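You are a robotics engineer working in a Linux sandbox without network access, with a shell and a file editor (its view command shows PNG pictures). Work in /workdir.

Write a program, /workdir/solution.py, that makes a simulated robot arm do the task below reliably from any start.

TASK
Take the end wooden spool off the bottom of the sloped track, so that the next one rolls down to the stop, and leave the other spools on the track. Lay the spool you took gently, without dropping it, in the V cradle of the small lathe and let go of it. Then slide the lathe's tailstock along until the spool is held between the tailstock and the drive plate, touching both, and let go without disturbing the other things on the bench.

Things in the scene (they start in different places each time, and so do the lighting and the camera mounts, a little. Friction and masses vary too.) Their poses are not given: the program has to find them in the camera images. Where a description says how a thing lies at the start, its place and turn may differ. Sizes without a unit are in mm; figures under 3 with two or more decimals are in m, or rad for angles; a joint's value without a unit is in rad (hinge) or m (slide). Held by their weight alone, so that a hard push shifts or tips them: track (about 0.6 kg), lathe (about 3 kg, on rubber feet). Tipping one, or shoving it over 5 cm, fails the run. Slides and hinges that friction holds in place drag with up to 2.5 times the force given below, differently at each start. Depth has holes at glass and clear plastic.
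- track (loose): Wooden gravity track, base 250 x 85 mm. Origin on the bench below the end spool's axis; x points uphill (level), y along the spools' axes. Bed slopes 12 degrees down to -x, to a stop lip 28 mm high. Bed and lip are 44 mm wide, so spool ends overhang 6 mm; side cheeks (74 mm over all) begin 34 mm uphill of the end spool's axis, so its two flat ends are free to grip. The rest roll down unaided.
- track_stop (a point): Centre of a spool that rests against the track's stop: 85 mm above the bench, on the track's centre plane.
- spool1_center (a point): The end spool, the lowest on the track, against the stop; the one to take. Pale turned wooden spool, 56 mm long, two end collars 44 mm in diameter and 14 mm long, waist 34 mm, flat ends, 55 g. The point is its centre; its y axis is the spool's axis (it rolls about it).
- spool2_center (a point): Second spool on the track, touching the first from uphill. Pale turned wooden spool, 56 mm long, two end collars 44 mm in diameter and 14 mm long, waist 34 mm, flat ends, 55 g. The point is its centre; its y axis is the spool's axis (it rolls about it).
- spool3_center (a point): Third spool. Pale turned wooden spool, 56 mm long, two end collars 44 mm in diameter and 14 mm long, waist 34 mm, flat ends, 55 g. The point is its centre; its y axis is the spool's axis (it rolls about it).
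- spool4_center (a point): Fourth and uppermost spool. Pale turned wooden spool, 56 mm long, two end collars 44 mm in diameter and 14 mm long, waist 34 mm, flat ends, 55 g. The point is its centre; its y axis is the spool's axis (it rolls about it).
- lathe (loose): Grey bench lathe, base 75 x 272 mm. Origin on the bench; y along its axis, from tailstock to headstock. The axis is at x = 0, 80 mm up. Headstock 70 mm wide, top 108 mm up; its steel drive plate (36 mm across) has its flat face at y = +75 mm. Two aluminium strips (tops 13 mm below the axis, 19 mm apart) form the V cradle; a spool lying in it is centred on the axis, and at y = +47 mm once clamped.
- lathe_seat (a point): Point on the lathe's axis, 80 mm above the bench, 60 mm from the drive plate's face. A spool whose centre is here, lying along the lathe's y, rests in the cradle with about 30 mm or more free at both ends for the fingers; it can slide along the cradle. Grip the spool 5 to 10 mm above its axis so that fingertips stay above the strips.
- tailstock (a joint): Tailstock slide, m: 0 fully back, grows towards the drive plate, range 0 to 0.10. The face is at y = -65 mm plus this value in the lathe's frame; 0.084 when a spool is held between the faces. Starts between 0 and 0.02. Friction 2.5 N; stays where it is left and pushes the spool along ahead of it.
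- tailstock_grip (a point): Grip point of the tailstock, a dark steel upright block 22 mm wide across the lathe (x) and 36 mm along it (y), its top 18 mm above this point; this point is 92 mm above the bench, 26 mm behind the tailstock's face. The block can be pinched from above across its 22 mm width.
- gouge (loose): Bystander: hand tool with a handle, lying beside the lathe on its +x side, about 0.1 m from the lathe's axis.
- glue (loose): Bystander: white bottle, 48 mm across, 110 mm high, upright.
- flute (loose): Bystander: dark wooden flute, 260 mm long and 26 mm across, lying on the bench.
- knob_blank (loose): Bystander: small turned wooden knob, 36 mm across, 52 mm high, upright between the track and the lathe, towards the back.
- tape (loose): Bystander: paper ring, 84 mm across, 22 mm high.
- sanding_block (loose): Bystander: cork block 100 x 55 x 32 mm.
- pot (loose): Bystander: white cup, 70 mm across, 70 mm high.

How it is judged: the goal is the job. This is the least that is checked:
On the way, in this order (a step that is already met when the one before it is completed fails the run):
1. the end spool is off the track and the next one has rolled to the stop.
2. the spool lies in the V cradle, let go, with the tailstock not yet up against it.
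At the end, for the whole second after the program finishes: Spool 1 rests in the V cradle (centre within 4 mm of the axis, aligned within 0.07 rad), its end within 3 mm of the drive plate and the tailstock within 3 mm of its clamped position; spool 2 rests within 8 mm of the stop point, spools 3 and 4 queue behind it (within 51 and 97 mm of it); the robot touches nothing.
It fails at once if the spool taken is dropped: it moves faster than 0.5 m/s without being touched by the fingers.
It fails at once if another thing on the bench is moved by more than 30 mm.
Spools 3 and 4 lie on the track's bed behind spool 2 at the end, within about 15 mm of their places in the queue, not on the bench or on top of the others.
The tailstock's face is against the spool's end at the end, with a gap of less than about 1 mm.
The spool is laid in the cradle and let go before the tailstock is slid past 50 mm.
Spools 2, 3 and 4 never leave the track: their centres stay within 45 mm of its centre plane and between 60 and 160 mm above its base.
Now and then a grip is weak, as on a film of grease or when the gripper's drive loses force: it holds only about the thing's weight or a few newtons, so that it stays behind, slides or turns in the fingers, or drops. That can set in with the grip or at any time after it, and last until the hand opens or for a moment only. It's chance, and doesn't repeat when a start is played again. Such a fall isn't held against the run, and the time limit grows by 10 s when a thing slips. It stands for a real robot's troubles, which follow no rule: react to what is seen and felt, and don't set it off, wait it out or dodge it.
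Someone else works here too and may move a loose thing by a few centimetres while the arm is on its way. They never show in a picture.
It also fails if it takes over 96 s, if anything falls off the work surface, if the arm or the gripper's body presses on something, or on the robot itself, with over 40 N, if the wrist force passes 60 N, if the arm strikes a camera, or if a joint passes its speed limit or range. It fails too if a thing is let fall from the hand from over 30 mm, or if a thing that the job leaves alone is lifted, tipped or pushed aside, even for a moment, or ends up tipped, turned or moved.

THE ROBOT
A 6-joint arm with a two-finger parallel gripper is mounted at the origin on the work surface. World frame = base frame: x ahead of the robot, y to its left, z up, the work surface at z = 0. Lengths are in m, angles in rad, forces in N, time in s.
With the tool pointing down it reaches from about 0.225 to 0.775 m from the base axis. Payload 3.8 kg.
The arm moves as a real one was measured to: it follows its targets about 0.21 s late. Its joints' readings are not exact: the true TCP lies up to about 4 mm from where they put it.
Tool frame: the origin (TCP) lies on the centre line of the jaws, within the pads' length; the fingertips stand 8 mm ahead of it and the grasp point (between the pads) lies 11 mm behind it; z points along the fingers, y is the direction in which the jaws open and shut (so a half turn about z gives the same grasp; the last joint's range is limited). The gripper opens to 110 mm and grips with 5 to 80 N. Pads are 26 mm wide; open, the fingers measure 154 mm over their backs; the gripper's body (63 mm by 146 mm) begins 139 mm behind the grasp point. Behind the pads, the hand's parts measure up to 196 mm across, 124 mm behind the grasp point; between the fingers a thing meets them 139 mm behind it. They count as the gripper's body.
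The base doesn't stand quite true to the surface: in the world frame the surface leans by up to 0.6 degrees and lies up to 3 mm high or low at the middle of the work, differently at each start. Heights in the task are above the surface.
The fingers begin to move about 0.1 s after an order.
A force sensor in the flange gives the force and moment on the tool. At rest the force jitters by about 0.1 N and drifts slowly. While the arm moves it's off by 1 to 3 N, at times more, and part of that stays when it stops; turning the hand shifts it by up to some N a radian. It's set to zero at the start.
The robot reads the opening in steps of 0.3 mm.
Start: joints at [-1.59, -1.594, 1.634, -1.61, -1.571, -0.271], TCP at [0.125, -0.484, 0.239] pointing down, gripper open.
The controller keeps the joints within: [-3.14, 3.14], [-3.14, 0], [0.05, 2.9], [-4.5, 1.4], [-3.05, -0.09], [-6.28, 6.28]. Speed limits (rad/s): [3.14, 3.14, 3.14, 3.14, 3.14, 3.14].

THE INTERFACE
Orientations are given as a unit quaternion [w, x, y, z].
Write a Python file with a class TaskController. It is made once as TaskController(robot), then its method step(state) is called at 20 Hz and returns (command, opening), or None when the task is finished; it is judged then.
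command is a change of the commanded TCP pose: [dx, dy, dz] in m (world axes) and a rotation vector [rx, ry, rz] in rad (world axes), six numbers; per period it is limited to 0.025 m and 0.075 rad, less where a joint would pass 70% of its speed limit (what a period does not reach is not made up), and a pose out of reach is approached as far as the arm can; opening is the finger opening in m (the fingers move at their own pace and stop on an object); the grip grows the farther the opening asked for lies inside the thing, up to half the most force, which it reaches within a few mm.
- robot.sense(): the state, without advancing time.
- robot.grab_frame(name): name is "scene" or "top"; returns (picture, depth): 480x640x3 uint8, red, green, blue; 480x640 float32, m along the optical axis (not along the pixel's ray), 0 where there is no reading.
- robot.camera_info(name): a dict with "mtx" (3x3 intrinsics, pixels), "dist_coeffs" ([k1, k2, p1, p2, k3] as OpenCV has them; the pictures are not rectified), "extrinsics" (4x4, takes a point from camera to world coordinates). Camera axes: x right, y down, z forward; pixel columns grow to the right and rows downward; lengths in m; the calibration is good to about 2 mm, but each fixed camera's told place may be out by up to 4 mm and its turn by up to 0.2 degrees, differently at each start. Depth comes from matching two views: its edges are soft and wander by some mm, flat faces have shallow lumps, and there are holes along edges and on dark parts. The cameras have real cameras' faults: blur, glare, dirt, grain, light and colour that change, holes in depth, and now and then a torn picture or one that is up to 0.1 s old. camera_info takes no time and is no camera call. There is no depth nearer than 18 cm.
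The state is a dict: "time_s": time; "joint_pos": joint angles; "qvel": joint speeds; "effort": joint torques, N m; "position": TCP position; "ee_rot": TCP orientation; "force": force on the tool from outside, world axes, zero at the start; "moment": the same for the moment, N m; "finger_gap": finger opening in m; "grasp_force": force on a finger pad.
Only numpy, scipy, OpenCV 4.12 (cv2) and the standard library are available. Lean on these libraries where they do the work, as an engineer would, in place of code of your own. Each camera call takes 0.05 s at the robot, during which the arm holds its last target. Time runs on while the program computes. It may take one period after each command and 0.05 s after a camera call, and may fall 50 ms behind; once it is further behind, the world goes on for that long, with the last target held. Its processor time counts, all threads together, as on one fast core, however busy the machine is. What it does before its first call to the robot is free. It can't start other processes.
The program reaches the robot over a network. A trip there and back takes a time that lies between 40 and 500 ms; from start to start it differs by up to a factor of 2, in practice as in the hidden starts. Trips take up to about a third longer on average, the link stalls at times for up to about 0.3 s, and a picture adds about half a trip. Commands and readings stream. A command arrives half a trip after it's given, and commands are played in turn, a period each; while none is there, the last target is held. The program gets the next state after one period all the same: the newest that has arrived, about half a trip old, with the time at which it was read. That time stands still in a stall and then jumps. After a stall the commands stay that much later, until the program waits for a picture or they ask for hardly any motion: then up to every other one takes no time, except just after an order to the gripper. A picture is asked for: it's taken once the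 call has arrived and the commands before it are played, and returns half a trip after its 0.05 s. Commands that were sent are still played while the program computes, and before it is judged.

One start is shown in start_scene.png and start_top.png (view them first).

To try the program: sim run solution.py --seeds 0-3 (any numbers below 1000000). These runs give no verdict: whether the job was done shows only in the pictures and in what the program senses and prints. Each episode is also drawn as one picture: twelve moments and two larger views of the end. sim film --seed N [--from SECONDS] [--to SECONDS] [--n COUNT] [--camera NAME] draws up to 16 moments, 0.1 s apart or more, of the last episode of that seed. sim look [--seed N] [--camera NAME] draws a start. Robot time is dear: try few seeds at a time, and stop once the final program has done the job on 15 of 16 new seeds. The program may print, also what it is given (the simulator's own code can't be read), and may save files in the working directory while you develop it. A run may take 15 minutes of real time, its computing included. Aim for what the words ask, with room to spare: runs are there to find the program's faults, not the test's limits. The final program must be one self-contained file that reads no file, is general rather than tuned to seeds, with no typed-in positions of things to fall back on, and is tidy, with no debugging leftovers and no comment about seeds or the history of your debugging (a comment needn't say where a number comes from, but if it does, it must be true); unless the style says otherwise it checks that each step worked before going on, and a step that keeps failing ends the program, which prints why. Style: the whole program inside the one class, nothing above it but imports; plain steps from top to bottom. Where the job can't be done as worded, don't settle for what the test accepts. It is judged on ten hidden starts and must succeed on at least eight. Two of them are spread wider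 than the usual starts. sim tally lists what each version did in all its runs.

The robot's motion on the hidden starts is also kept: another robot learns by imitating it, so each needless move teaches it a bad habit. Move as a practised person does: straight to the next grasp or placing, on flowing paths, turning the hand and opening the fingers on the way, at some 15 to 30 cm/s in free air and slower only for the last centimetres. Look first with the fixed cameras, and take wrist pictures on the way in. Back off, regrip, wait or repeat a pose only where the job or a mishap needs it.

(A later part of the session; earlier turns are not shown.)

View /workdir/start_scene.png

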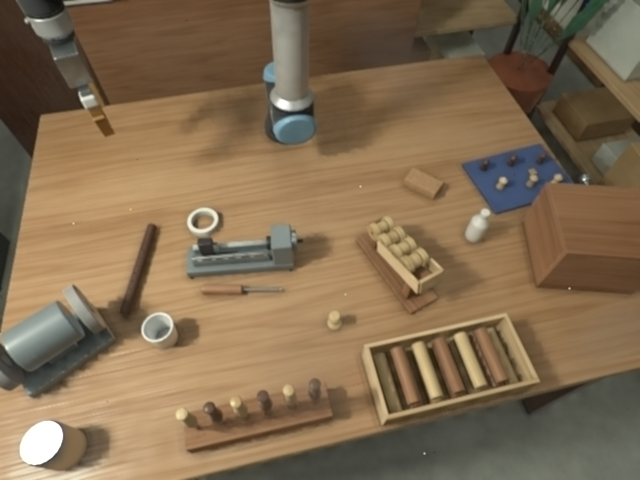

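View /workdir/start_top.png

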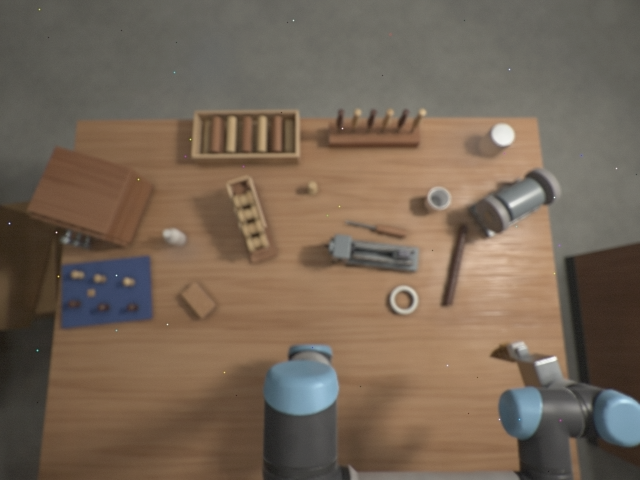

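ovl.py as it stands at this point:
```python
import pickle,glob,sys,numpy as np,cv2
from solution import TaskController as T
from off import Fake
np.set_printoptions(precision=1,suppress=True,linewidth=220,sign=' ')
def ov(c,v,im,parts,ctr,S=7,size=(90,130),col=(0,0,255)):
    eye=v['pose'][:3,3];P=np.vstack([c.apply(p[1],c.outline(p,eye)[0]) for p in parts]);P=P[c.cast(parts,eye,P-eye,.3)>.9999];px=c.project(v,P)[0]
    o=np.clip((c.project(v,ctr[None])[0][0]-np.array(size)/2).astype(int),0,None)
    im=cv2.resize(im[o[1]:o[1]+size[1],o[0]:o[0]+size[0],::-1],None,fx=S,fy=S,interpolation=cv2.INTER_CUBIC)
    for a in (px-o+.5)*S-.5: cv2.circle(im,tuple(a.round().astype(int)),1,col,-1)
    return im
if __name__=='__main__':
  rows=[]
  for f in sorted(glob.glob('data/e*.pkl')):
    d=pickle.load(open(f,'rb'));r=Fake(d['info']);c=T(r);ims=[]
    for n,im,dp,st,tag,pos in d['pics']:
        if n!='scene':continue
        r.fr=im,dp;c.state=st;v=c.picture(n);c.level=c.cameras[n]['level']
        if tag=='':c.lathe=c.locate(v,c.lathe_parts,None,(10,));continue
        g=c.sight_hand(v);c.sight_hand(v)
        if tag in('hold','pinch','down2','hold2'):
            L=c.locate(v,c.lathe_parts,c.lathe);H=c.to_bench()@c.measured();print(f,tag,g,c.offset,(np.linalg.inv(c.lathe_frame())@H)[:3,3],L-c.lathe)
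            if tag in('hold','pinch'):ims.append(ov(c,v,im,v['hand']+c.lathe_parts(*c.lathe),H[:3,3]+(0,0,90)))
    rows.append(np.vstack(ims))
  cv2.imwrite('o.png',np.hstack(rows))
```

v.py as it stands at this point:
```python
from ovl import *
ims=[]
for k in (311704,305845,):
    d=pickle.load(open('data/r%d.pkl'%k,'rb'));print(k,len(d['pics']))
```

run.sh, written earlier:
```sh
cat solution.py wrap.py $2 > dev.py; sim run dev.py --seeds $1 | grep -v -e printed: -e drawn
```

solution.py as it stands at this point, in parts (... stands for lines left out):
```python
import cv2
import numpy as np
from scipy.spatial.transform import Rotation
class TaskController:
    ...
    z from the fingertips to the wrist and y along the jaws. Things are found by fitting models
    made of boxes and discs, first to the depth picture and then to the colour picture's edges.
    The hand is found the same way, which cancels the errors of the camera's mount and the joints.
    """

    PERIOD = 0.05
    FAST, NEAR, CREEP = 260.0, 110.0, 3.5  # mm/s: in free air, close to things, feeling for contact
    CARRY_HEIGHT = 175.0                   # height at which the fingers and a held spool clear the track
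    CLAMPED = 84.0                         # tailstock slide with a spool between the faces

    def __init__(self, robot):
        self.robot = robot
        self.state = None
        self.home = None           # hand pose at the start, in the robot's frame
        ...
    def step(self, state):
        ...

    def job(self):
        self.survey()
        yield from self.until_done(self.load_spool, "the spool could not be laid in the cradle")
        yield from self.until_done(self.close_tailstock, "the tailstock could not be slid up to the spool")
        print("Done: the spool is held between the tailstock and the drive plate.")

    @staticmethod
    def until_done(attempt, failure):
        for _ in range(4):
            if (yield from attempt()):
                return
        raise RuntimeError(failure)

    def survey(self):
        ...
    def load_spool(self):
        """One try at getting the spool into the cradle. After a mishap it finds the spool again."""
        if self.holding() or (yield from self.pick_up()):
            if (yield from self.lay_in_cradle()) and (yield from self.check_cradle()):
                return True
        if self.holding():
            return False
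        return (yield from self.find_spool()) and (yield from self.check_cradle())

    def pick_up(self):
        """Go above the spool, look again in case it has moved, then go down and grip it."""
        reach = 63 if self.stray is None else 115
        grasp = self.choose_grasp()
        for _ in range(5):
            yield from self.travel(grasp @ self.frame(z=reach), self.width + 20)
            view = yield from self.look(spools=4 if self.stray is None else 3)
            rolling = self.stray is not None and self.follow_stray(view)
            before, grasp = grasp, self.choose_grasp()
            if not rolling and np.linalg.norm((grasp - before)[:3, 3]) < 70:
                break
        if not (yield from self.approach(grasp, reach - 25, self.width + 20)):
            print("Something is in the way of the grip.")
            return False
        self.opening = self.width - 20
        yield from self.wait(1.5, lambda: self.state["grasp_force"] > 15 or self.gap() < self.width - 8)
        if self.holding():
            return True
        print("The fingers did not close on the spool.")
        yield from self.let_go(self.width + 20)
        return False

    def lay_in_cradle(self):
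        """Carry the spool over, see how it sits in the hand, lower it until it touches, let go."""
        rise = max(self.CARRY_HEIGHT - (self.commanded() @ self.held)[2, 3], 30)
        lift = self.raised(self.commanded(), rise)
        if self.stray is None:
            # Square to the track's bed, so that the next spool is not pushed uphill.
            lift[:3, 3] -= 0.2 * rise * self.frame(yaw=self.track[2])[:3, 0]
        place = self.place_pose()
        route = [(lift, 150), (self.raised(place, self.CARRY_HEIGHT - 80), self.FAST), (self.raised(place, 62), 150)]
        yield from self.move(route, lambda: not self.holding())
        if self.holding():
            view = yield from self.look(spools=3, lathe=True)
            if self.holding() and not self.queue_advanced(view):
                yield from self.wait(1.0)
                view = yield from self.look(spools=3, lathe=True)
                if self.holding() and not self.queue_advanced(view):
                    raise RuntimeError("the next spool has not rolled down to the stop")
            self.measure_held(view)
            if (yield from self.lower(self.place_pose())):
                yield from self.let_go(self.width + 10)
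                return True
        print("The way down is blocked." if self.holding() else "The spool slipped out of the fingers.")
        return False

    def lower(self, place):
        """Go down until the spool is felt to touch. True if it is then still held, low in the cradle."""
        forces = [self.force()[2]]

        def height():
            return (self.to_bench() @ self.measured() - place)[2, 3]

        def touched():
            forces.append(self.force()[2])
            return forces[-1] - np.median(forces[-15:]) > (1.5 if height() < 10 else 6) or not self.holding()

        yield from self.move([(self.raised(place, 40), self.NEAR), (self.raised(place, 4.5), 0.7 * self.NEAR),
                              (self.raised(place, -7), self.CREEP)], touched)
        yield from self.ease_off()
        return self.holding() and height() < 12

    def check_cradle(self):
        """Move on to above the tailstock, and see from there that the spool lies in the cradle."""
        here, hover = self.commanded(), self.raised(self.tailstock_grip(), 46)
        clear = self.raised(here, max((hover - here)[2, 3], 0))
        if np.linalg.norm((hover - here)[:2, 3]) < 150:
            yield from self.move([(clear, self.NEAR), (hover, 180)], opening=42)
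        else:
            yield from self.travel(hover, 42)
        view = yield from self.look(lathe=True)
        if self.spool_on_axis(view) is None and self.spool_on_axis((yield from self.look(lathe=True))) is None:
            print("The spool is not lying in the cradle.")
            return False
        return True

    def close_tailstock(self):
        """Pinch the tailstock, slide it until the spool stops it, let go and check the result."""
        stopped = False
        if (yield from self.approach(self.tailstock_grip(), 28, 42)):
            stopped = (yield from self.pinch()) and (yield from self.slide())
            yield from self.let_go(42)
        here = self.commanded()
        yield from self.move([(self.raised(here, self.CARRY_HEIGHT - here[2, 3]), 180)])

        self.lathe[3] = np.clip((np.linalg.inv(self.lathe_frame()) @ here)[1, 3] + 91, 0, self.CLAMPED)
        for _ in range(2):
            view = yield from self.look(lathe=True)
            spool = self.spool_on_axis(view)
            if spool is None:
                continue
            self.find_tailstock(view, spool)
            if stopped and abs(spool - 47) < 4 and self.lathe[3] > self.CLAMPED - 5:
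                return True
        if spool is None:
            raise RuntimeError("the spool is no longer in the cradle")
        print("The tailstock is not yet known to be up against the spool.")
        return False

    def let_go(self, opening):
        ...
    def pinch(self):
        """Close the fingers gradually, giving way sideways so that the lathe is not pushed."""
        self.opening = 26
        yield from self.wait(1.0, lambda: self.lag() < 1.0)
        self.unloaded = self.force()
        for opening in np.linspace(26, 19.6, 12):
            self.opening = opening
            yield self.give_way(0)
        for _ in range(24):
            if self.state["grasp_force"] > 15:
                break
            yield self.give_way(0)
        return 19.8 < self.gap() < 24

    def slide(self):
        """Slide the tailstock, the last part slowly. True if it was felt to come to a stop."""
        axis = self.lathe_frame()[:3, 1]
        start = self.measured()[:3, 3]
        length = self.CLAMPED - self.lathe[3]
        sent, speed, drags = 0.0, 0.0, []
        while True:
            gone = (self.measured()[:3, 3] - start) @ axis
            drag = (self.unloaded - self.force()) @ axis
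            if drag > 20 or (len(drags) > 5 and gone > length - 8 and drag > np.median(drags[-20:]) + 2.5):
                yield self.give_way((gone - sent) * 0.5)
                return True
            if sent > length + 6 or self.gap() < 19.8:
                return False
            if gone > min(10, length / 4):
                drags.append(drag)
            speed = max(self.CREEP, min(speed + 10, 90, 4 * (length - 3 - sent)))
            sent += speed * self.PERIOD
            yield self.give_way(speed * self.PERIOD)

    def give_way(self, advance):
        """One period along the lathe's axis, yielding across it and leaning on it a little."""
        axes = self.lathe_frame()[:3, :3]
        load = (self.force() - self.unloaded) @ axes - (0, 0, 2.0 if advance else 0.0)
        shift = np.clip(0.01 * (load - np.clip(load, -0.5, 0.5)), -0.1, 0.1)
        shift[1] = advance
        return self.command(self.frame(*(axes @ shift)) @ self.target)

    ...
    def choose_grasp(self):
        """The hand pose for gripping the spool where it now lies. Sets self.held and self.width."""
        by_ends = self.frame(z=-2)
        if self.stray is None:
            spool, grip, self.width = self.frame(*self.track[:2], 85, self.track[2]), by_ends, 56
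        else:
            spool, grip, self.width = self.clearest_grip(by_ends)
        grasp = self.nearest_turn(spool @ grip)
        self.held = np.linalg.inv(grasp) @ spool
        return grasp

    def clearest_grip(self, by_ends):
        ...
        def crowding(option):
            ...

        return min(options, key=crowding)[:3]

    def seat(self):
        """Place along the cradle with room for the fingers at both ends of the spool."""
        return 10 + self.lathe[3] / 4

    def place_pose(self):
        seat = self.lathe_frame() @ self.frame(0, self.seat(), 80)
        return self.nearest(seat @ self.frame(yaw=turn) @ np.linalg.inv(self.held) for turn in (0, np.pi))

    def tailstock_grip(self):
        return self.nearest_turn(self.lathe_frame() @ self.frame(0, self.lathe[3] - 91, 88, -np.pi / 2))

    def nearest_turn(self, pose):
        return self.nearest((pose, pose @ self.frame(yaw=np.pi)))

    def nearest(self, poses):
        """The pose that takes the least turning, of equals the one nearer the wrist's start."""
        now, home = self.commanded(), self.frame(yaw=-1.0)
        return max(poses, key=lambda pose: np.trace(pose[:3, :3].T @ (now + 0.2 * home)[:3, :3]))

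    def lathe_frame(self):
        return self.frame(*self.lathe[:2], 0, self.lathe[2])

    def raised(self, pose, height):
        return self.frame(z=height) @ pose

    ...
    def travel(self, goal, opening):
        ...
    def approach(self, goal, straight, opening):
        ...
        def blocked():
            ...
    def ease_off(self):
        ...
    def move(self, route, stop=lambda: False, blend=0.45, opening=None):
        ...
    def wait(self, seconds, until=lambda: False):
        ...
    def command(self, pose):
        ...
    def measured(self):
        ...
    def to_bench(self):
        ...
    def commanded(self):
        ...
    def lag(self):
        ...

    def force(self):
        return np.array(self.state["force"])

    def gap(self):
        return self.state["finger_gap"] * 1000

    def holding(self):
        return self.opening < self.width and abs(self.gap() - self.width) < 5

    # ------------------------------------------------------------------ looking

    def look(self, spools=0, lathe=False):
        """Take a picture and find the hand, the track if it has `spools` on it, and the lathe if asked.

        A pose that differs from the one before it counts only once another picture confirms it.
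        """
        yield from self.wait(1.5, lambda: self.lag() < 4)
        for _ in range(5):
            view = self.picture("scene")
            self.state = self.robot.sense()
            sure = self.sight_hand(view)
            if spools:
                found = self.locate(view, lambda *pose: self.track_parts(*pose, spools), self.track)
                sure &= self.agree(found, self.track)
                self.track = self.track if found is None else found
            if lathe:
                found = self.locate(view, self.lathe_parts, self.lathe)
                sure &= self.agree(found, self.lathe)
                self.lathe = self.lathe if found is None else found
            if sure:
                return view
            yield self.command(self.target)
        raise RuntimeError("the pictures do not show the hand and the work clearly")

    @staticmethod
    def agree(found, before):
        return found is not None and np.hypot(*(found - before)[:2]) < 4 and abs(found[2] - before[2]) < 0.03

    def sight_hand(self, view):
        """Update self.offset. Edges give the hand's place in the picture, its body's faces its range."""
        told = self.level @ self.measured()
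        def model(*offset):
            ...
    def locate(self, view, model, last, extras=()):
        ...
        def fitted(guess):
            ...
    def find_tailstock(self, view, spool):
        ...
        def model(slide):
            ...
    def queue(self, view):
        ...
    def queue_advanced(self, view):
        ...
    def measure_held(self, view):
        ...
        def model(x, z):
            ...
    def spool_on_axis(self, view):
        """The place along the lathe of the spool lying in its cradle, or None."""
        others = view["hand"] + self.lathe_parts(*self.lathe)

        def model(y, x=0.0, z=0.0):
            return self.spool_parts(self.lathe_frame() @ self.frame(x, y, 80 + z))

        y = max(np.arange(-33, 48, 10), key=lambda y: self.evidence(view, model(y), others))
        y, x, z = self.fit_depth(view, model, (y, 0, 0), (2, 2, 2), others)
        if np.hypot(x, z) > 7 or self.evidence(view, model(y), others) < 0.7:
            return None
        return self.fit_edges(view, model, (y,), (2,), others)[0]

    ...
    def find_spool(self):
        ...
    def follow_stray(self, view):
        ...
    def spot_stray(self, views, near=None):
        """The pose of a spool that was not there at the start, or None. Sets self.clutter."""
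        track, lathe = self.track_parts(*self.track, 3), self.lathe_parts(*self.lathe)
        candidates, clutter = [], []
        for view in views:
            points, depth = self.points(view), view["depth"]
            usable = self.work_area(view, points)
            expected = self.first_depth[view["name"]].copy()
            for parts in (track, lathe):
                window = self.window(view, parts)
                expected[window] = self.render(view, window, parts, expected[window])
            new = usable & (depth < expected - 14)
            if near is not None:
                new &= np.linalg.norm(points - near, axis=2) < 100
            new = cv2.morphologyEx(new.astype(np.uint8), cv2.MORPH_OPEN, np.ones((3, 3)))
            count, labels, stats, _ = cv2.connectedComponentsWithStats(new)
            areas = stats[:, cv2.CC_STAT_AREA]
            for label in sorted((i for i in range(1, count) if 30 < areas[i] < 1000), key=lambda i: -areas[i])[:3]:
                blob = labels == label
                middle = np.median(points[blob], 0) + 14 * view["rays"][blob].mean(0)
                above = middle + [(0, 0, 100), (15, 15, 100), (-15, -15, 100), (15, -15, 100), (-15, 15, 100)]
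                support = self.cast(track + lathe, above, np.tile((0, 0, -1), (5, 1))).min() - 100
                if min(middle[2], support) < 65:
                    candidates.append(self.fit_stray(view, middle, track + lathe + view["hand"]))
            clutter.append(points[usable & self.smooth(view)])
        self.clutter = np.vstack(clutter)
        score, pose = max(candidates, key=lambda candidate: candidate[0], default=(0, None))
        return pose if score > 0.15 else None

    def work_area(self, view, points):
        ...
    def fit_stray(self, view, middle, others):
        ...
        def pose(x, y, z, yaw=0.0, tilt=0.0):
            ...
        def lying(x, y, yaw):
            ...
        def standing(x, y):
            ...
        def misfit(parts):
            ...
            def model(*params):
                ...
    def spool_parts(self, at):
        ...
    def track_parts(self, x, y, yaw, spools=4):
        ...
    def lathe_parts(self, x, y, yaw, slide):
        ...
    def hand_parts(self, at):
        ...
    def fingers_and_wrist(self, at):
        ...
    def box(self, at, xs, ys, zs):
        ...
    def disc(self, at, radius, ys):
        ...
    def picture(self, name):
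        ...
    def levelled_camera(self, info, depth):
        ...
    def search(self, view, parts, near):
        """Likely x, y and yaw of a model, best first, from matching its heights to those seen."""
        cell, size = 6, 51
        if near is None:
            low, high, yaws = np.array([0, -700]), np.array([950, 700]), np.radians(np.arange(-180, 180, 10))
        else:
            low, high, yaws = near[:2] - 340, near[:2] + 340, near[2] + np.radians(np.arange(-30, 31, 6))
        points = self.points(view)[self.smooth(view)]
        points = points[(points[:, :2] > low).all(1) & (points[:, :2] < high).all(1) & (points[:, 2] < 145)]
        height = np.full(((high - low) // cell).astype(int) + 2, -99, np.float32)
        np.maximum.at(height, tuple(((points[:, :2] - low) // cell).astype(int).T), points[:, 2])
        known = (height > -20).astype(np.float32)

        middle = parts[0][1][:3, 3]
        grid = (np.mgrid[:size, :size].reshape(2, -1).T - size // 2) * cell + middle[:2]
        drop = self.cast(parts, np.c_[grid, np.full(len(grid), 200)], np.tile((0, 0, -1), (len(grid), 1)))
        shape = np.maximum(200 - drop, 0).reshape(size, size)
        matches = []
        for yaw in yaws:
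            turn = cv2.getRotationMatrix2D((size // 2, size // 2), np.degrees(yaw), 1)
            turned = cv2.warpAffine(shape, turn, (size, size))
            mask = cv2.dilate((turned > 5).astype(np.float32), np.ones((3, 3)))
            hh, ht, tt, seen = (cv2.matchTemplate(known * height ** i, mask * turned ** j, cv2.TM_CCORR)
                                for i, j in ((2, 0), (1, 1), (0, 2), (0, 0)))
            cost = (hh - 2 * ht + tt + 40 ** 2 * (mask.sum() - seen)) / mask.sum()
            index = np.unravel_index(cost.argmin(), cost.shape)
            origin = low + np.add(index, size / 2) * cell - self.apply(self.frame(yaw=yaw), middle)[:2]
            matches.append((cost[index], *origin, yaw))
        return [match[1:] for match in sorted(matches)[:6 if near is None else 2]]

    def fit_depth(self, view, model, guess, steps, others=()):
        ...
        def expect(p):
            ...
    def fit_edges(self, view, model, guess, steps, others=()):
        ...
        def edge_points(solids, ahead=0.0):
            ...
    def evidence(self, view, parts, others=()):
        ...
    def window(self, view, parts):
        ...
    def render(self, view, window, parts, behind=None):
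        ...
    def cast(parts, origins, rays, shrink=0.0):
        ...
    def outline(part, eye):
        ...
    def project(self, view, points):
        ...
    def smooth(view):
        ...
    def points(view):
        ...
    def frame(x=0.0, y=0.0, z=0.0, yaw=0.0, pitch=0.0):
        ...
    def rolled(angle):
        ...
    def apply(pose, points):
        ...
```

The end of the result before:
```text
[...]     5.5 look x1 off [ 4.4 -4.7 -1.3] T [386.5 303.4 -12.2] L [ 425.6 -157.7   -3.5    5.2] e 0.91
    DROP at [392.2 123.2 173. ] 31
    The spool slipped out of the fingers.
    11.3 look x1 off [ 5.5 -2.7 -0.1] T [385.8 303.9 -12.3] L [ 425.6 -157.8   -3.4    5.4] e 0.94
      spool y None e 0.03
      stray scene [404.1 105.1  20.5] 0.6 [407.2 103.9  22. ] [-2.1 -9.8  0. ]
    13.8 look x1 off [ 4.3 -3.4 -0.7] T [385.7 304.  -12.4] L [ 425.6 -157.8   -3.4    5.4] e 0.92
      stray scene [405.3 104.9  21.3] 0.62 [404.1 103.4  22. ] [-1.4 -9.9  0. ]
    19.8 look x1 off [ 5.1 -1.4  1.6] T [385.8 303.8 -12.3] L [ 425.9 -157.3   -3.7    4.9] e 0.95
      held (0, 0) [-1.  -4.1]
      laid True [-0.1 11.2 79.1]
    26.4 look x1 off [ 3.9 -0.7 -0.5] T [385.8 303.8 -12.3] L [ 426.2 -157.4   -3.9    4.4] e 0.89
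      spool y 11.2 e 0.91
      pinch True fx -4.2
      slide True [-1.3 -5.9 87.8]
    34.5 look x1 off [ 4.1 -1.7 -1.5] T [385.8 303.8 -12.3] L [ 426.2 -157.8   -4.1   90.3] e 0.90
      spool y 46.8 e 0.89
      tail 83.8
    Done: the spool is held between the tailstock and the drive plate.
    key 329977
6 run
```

```bash
cd /workdir; ls -t pics | head -12; cat > v.py <<'E'
from ovl import *
rows=[]
for k in (296150,321360):
    d=pickle.load(open('data/r%d.pkl'%k,'rb'));P=d['pics']
    rows.append(np.hstack([p[1][:,:,::-1] for p in (P[-5],P[-2],P[-1])]))
cv2.imwrite('o.png',np.vstack(rows))
E
python3 v.py; sim film --seed 27 --from 8.8 --to 11.8 --n 16;  sim film --seed 28 --from 7.3 --to 10.3 --n 16
```

View /workdir/o.png

```text
film_45_29.png
film_45_28.png
film_45_27.png
film_45_26.png
film_45_25.png
film_45_24.png
film_39_23.png
film_39_22.png
film_39_21.png
film_39_20.png
film_35_3.png
film_35_2.png
picture: /workdir/pics/part_0_27.png
picture: /workdir/pics/part_1_28.png
```

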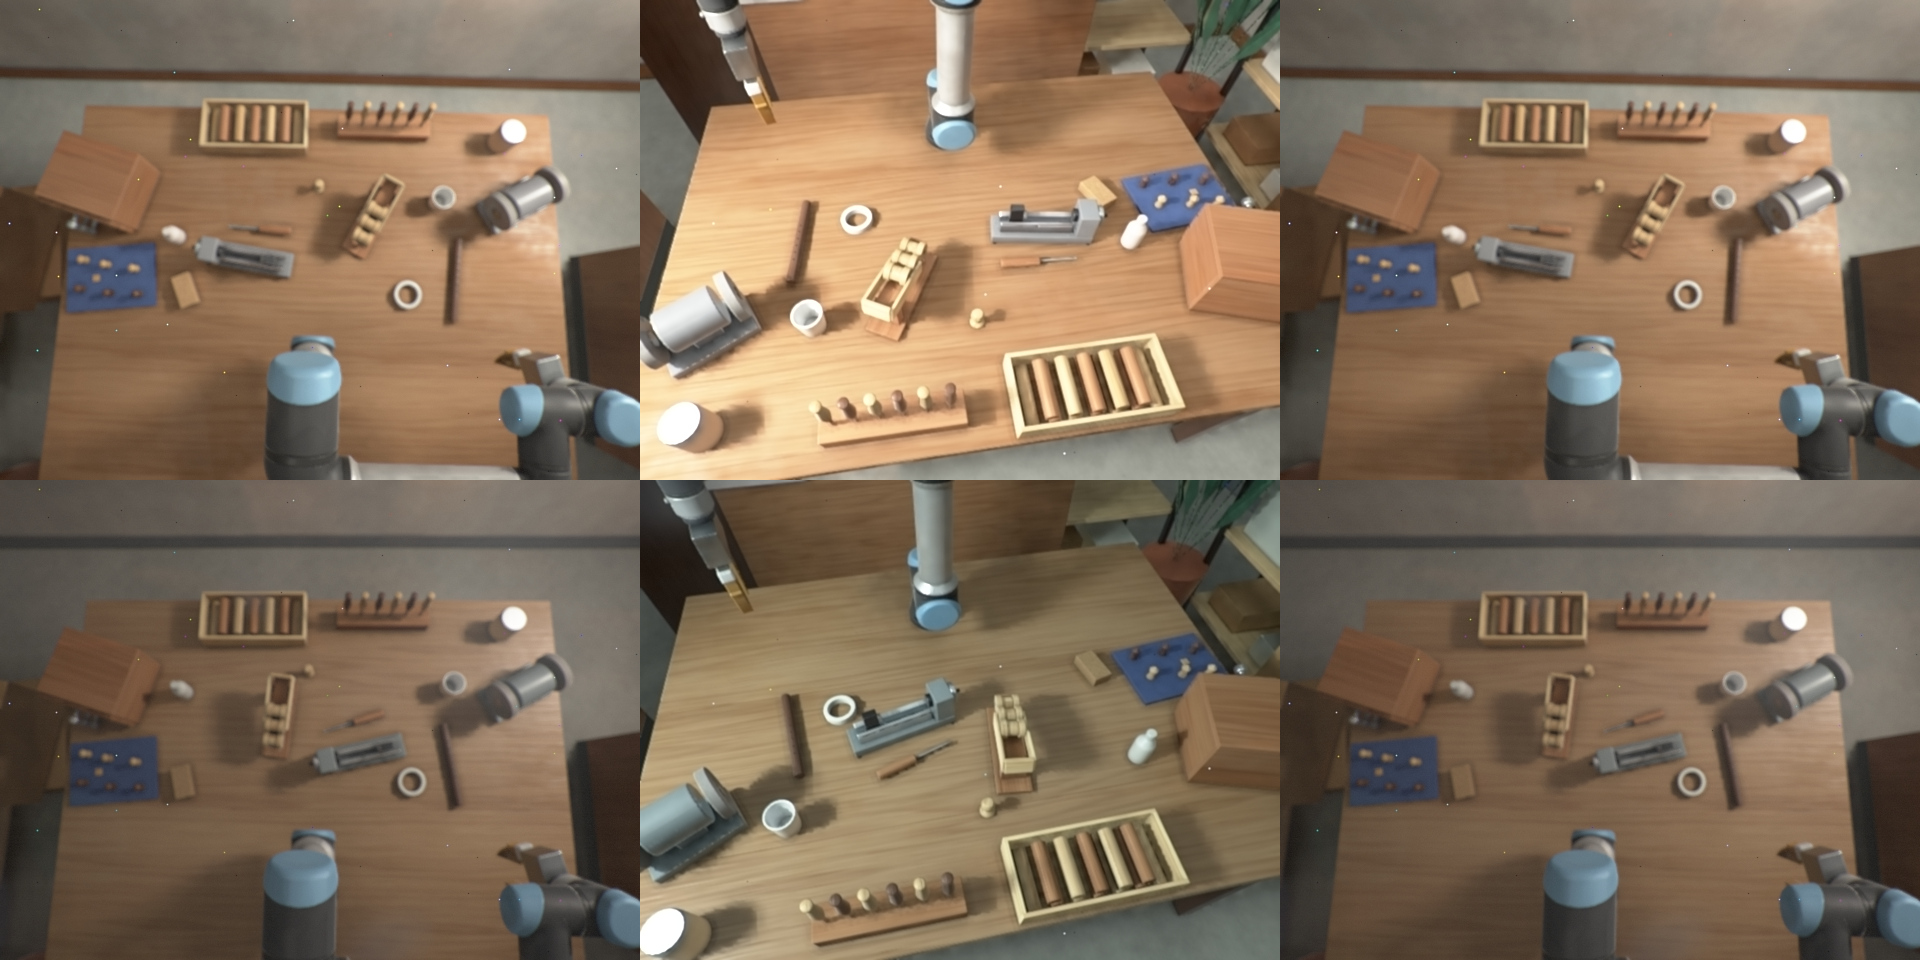

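View /workdir/pics/part_0_27.png

View /workdir/pics/part_1_28.png

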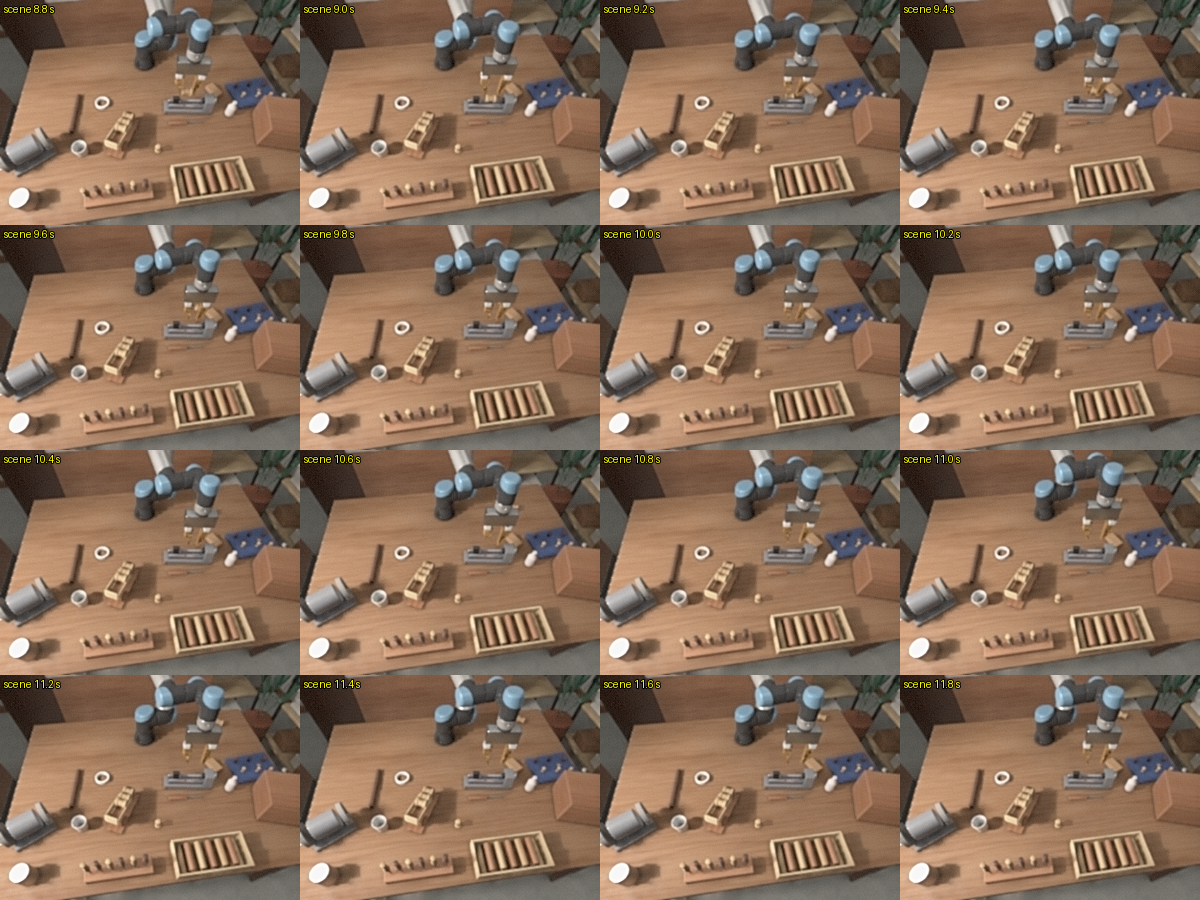

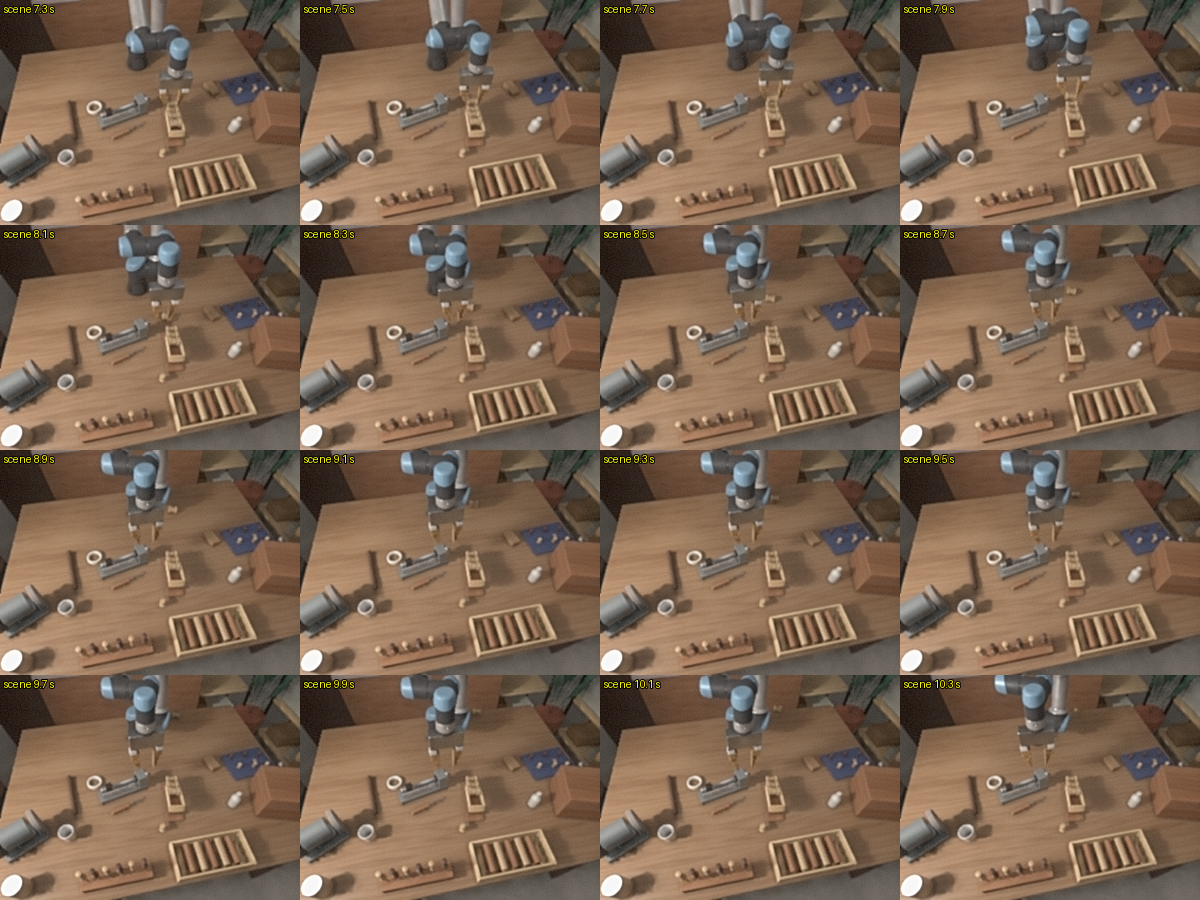

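```bash
cd /workdir; python3 - <<'E'
s=open('solution.py').read()
def sub(a,b,new):
    global s
    i=s.index(a);j=s.index(b,i);s=s[:i]+new+s[j:]
def rep(a,b):
    global s
    assert a in s,a
    s=s.replace(a,b)
rep("CARRY_HEIGHT = 175.0                   # height at which the fingers and a held spool clear the track","SAFE_HEIGHT = 175.0                    # TCP height at which the fingers are well clear of everything")
sub("        if self.holding() or (yield from self.pick_up()):","    def pick_up",'''        if (self.holding() or (yield from self.pick_up())) and (yield from self.lay_in_cradle()):
            view = yield from self.go_to_tailstock()
            if self.spool_on_axis(view) is not None:
                return True
            print("The spool is not seen lying in the cradle.")
        if self.holding() or not (yield from self.find_spool()):
            return False
        yield from self.go_to_tailstock()
        return True

''')
sub("        if not (yield from self.approach(grasp","    def lower",'''        if not (yield from self.approach(grasp, reach - 18, self.width + 20)):
            print("Something is in the way of the grip.")
            return False
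        self.opening = self.width - 20
        yield from self.wait(1.5, lambda: self.firm() or self.gap() < self.width - 8)
        if self.holding() and self.firm():
            return True
        print("The fingers did not get a firm grip on the spool.")
        yield from self.let_go(self.width + 20)
        return False

    def lay_in_cradle(self):
        """Carry the spool over, see how it sits in the hand, lower it until it touches, let go."""
        yield from self.carry(self.place_pose())
        if self.holding():
            view = yield from self.look(spools=3, lathe=True)
            if self.holding() and not self.queue_advanced(view):
                yield from self.wait(1.0)
                view = yield from self.look(spools=3, lathe=True)
                if self.holding() and not self.queue_advanced(view):
                    raise RuntimeError("the next spool has not rolled down to the stop")
        if self.holding():
            self.measure_held(view)
            if (yield from self.lower(self.place_pose())):
                yield from self.let_go(self.width + 10)
                return True
        print("The way down is blocked." if self.holding() else "The spool slipped out of the fingers.")
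        return False

    def carry(self, place):
        """Lift the spool and take it to above the cradle, no higher than the way there needs."""
        start, end = (self.commanded() @ self.held)[:3, 3], (place @ self.held)[:3, 3]
        around = np.mgrid[-40:41:10, -40:41:10].reshape(2, -1).T
        below = (np.linspace(start[:2], end[:2], 20)[:, None] + around).reshape(-1, 2)
        highest = self.heights(self.track_parts(*self.track, 3) + self.lathe_parts(*self.lathe), below).max()
        height = max(highest + (40 if self.width == 56 else 55), start[2] + 30)
        lift = self.raised(self.commanded(), height - start[2])
        if self.stray is None:
            # Square to the track's bed, so that the next spool is not pushed uphill.
            lift[:3, 3] -= 0.2 * (height - start[2]) * self.frame(yaw=self.track[2])[:3, 0]
        route = [(lift, 140), (self.raised(place, height - end[2]), self.FAST), (self.raised(place, 65), self.NEAR)]
        yield from self.move(route, lambda: not self.holding())

''')
rep("(self.raised(place, 40), self.NEAR)","(self.raised(place, 48), self.NEAR)")
sub("    def check_cradle","    def close_tail",'''    def go_to_tailstock(self):
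        """Rise clear of the spool, move on to above the tailstock and take a picture from there."""
        here, hover = self.commanded(), self.raised(self.tailstock_grip(), 46)
        if np.linalg.norm((hover - here)[:2, 3]) < 150:
            clear = self.raised(here, max((hover - here)[2, 3], 0))
            yield from self.move([(clear, self.NEAR), (hover, 180)], opening=42)
        else:
            yield from self.travel(hover, 42)
        return (yield from self.look(lathe=True))

''')
rep("self.tailstock_grip(), 28, 42","self.tailstock_grip(), 34, 42")
s=s.replace("CARRY_HEIGHT","SAFE_HEIGHT")
rep('''            if self.state["grasp_force"] > 15:
                break
            yield self.give_way(0)
        return 19.8 < self.gap() < 24''','''            if self.firm():
                break
            yield self.give_way(0)
        return self.firm() and self.gap() < 24''')
sub("        while True:\n            gone","    def give_way",'''
        def drag():
            return (self.unloaded - self.force()) @ axis

        while sent < length + 6 and self.firm():
            gone = (self.measured()[:3, 3] - start) @ axis
            limit = np.median(drags[-20:]) + 2.5 if len(drags) > 5 and gone > length - 8 else 20
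            if drag() > limit:
                yield self.give_way((gone - sent) / 2)
                yield from self.wait(0.1)
                return drag() > limit
            if gone > min(10, length / 4):
                drags.append(drag())
            speed = max(self.CREEP, min(speed + 12, 100, 4.5 * (length - 2.5 - sent)))
            sent += speed * self.PERIOD
            yield self.give_way(speed * self.PERIOD)
        return False

''')
rep('''    def holding(self):''','''    def firm(self):
        return self.state["grasp_force"] > 12

    def holding(self):''')
rep("grasp = self.nearest_turn(spool @ grip)","grasp = max(spool @ grip, spool @ grip @ self.frame(yaw=np.pi), key=lambda pose: pose[0, 0] + pose[1, 1])")
sub("    def place_pose","    def lathe_frame",'''    def place_pose(self):
        seat = self.lathe_frame() @ self.frame(0, self.seat(), 80)
        return self.nearer(*(seat @ self.frame(yaw=turn) @ np.linalg.inv(self.held) for turn in (0, np.pi)))

    def tailstock_grip(self):
        grip = self.lathe_frame() @ self.frame(0, self.lathe[3] - 91, 88)
        return self.nearer(grip @ self.frame(yaw=-np.pi / 2), grip @ self.frame(yaw=np.pi / 2))

    def nearer(self, usual, other):
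        """The usual pose, unless the other takes clearly less turning."""
        now = Rotation.from_matrix(self.commanded()[:3, :3]).inv()
        turns = [(now * Rotation.from_matrix(pose[:3, :3])).magnitude() for pose in (usual, other)]
        return other if turns[1] < turns[0] - 0.5 else usual

''')
rep('''        for _ in range(5):
            view = self.picture("scene")
            self.state = self.robot.sense()
            sure = self.sight_hand(view)''','''        for attempt in range(6):
            view = self.picture("scene")
            self.state = self.robot.sense()
            sure = self.sight_hand(view) or attempt >= 2''')
rep("do not show the hand and the work clearly","do not show the track or the lathe clearly")
rep("self.evidence(view, model(y), others) < 0.7","self.evidence(view, model(y), others) < 0.6")
sub("                above = middle +","                    candidates.append",'''                under = middle[:2] + [(0, 0), (15, 15), (-15, -15), (15, -15), (-15, 15)]
                if middle[2] < self.heights(track + lathe, under).max() + 65:
''')
sub("        drop = self.cast","        matches = []","        shape = self.heights(parts, grid).reshape(size, size)\n")
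rep('''    @staticmethod
    def cast(''','''    def heights(self, parts, places):
        """The height of the parts' top, or of the bench, at each x, y."""
        drop = self.cast(parts, np.c_[places, np.full(len(places), 200)], np.tile((0, 0, -1), (len(places), 1)))
        return np.maximum(200 - drop, 0)

    @staticmethod
    def cast(''')
open('solution.py','w').write(s)
E
cat > stand.py <<'E'

B2=TaskController
class TaskController(B2):
    cross=False
    def clearest_grip(s,e):
        r=super().clearest_grip(s.frame(z=-300) if s.cross else e);print('  grip',r[2],r[0][:3,0]);return r
    def job(s):
        s.survey();yield from s.pick_up()
        g=np.random.default_rng(s.key);xy=np.array([300+g.uniform(0,30),(s.track[1]+s.lathe[1])/2]);inv=np.linalg.inv
        sp=s.frame(*xy,24,0 if s.key%3 else g.uniform(-1,1));p=sp@inv(s.held)
        yield from s.move([(s.raised(s.commanded(),90),150),(s.raised(p,150),200),(p,100)]);yield from s.wait(.6);yield from s.let_go(76)
        if s.key%3:
            grip=s.frame(0,14,3,np.pi/2,np.pi/4);sp=s.frame(*xy,22);p=sp@grip
            yield from s.move([(s.raised(s.commanded(),100),150),(p@s.frame(z=100),150),(p,100)]);yield from s.wait(.6);s.opening=20;yield from s.wait(1)
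            q=s.frame(*xy,30)@s.rolled(np.pi/2)@grip
            yield from s.move([(s.raised(p,80),150),(s.raised(q,70),150),(q,80)]);yield from s.wait(.6);yield from s.let_go(76);yield from s.wait(.3)
        else: s.cross=True
        print('SET DOWN',xy,s.key%3);s.stray=sp;yield from s.find_spool()
        yield from s.until_done(s.load_spool,'load');yield from s.until_done(s.close_tailstock,'tail');print('Done')
E
bash run.sh 0-3 stand.py
```

```text
seed 0: ran (46.93 s, 0.89 s of it while the program computed)
  peaks (forces smoothed over 0.04 s; joint_speed as a share of its limit): {'wrist_N': 13.11, 'joint_speed': 0.68}
    4.8 look x1 off [-5.3 -1.5  3.6] T [435.8  77.4 -18.9] L [ 462.  -217.7    6.5    1. ] e 0.91
    SET DOWN [302.4 -70.1] 1
    22.9 look x1 off [-5.3 -0.8  2.2] T [435.9  77.3 -18.9] L [ 462.1 -217.7    6.3    1.1] e 0.97
      spool y None e 0.02
    26.2 look x1 off [-5.6 -0.8  3. ] T [435.9  77.5 -18.9] L [ 462.1 -217.7    6.3    1.1] e 0.90
    31.4 look x1 off [-5.3 -0.5  2.3] T [434.8  77.6 -18.9] L [ 462.1 -217.4    6.2    0.8] e 0.96
      held (0, -8) [-1.5 -2.2]
      laid True [-0.8  9.3 83.6]
    36.9 look x1 off [-5.6 -0.6  0.6] T [434.8  77.6 -18.9] L [ 462.7 -217.4    6.2    0.4] e 0.91
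      spool y 9.7 e 0.92
      pinch True fx 7.8
      slide True [ 0.  -7.9 87.8]
    45.4 look x1 off [-6.1 -1.3  0. ] T [434.8  77.6 -18.9] L [ 462.1 -217.7    5.7   84.3] e 0.89
      spool y 46.3 e 0.89
      tail 83.3
    Done
    key 311704
seed 1: ran (47.06 s, 0.99 s of it while the program computed)
  peaks (forces smoothed over 0.04 s; joint_speed as a share of its limit): {'wrist_N': 20.47, 'joint_speed': 0.58}
    4.2 look x1 off [-0.2 -3.8 -0.4] T [ 502.1 -113.6    8.9] L [496.3 224.4  -2.9  14. ] e 0.94
    SET DOWN [313.8  55.4] 1
    22.4 look x1 off [-1.3 -4.4 -1.6] T [ 501.2 -113.9    8.7] L [496.4 224.1  -3.1  14.1] e 0.96
      spool y None e 0.02
      stray scene [308.2  57.1  28.8] 0.61 [311.2  56.1  28. ] [ 0.  0. 10.]
      grip 44 [1.  0.2 0. ]
    26.3 look x1 off [-1.7 -3.6 -2. ] T [ 501.5 -113.9    9. ] L [496.4 224.1  -3.1  14.1] e 0.92
      stray scene [309.8  58.3  31.4] 0.58 [311.3  56.1  28. ] [ 0.  0. 10.]
      grip 44 [1.  0.2 0. ]
    32.5 look x1 off [-1.2 -2.9 -1.3] T [ 501.2 -113.9    8.8] L [495.9 224.3  -2.7  14.2] e 0.96
      held (0, 0) [ 3.  -1.4]
      laid True [-0.1 13.5 81.5]
    37.6 look x1 off [-1.  -2.6 -0.8] T [ 501.2 -113.9    8.8] L [497.3 224.   -3.1  13.9] e 0.88
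      spool y 15.4 e 0.88
      pinch True fx 0.8
      slide True [-0.8 -8.3 88.1]
    45.6 look x1 off [-1.3 -2.7 -3.3] T [ 501.2 -113.9    8.8] L [496.8 224.3  -3.4  86.4] e 0.90
      spool y 46.0 e 0.94
      tail 83.0
    Done
    key 305845
seed 2: ran (59.5 s, 1.51 s of it while the program computed)
  peaks (forces smoothed over 0.04 s; joint_speed as a share of its limit): {'wrist_N': 13.58, 'joint_speed': 0.44}
    5.2 look x1 off [ 0.3 -0.6  2.7] T [410.6 214.7 -24.7] L [ 460.4 -280.6  -12.8   17.5] e 0.91
    SET DOWN [319.3 -33. ] 1
    23.3 look x1 off [-0.1  2.2 -2. ] T [409.3 215.5 -24.8] L [ 460.3 -280.8  -12.9   17.9] e 0.93
      spool y None e 0.02
      stray scene [314.9 -28.   30.4] 0 [318.3 -23.2  22. ] [3.5 9.4 0. ]
      spool y None e 0.03
      stray scene [315.9 -25.5  30.7] 0.44 [319.7 -29.3  28. ] [ 0.  0. 10.]
      stray top [315.4 -28.3  33.9] 0.54 [315.5 -27.5  28. ] [ 0.  0. 10.]
      grip 44 [ 1.  -0.1  0. ]
    31.4 look x1 off [-0.4  2.6 -0.1] T [409.3 215.4 -24.8] L [ 460.3 -280.8  -12.9   17.9] e 0.91
      stray scene [314.9 -29.   29.6] 0.54 [321.6 -29.5  28. ] [ 0.  0. 10.]
      grip 44 [ 1.  -0.1  0. ]
    The spool slipped out of the fingers.
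    36.3 look x1 off [-0.2  1.8 -0.6] T [409.3 215.4 -24.8] L [ 460.3 -280.8  -12.9   17.9] e 0.94
      spool y None e 0.01
      stray scene [256.1 -23.   18.2] 0.41 [258.5 -24.6  22. ] [-9.9  1.2  0. ]
      grip 56 [0.1 1.  0. ]
    38.6 look x1 off [0.9 1.7 2.2] T [409.4 215.7 -24.9] L [ 460.3 -280.8  -12.9   17.9] e 0.92
      stray scene [255.6 -25.7  20.2] 0.42 [259.1 -24.6  22. ] [-9.9  1.1  0. ]
      grip 56 [0.1 1.  0. ]
    44.6 look x1 off [-0.4  4.  -0.3] T [409.4 215.8 -24.8] L [ 460.7 -280.1  -13.    17. ] e 0.95
      held (0, 0) [-2.4  1.8]
      laid True [-0.1 14.3 81.9]
    50.1 look x1 off [-1.   3.9 -2. ] T [409.4 215.8 -24.8] L [ 460.9 -281.1  -13.2   17.4] e 0.86
      spool y 15.3 e 0.91
      pinch True fx 1.5
      slide True [-0.3 -5.5 87.7]
    58.0 look x1 off [-0.3  3.1 -2.2] T [409.4 215.8 -24.8] L [ 460.8 -281.5  -13.3   85.9] e 0.87
      spool y 45.6 e 0.95
      tail 82.6
    Done
    key 302899
seed 3: ran (44.19 s, 0.97 s of it while the program computed)
  peaks (forces smoothed over 0.04 s; joint_speed as a share of its limit): {'wrist_N': 12.46, 'joint_speed': 0.57}
    4.0 look x1 off [ 0.1 -0.5 -1.6] T [ 536.7 -204.5   24.9] L [580.  195.9 -10.    5.2] e 0.93
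    SET DOWN [305.5  -4.3] 2
    22.3 look x1 off [-1.5 -0.8 -3.2] T [ 535.8 -204.7   24.9] L [580.  195.9 -10.    5.1] e 0.95
      spool y None e 0.00
      stray scene [302.5  -2.4  35. ] 0.66 [304.1  -4.1  28. ] [ 0.  0. 10.]
      grip 44 [ 1. -0.  0.]
    24.2 look x1 off [-0.3 -0.2 -2.5] T [ 535.8 -204.8   24.9] L [580.  195.9 -10.    5.1] e 0.94
      stray scene [297.8  -2.2  26.1] 0.6 [304.1  -4.1  28. ] [ 0.  0. 10.]
      grip 44 [ 1. -0.  0.]
    30.4 look x1 off [-1.   1.9 -3.5] T [ 535.7 -204.8   24.9] L [580.1 195.7 -10.1   5.6] e 0.95
      held (0, 0) [-1.6 -1.6]
      laid True [-0.1 11.4 81.8]
    35.2 look x1 off [-0.8  0.4 -1.5] T [ 535.7 -204.8   24.9] L [580.1 195.3  -9.8   5.6] e 0.89
      spool y 10.2 e 0.89
      pinch True fx -4.7
      slide True [-1.  -6.6 88. ]
    42.7 look x1 off [-0.8 -0.5 -2.5] T [ 535.7 -204.8   24.9] L [579.9 195.7 -10.1  84.3] e 0.90
      spool y 46.3 e 0.94
      tail 83.3
    Done
    key 307085
4 run
```

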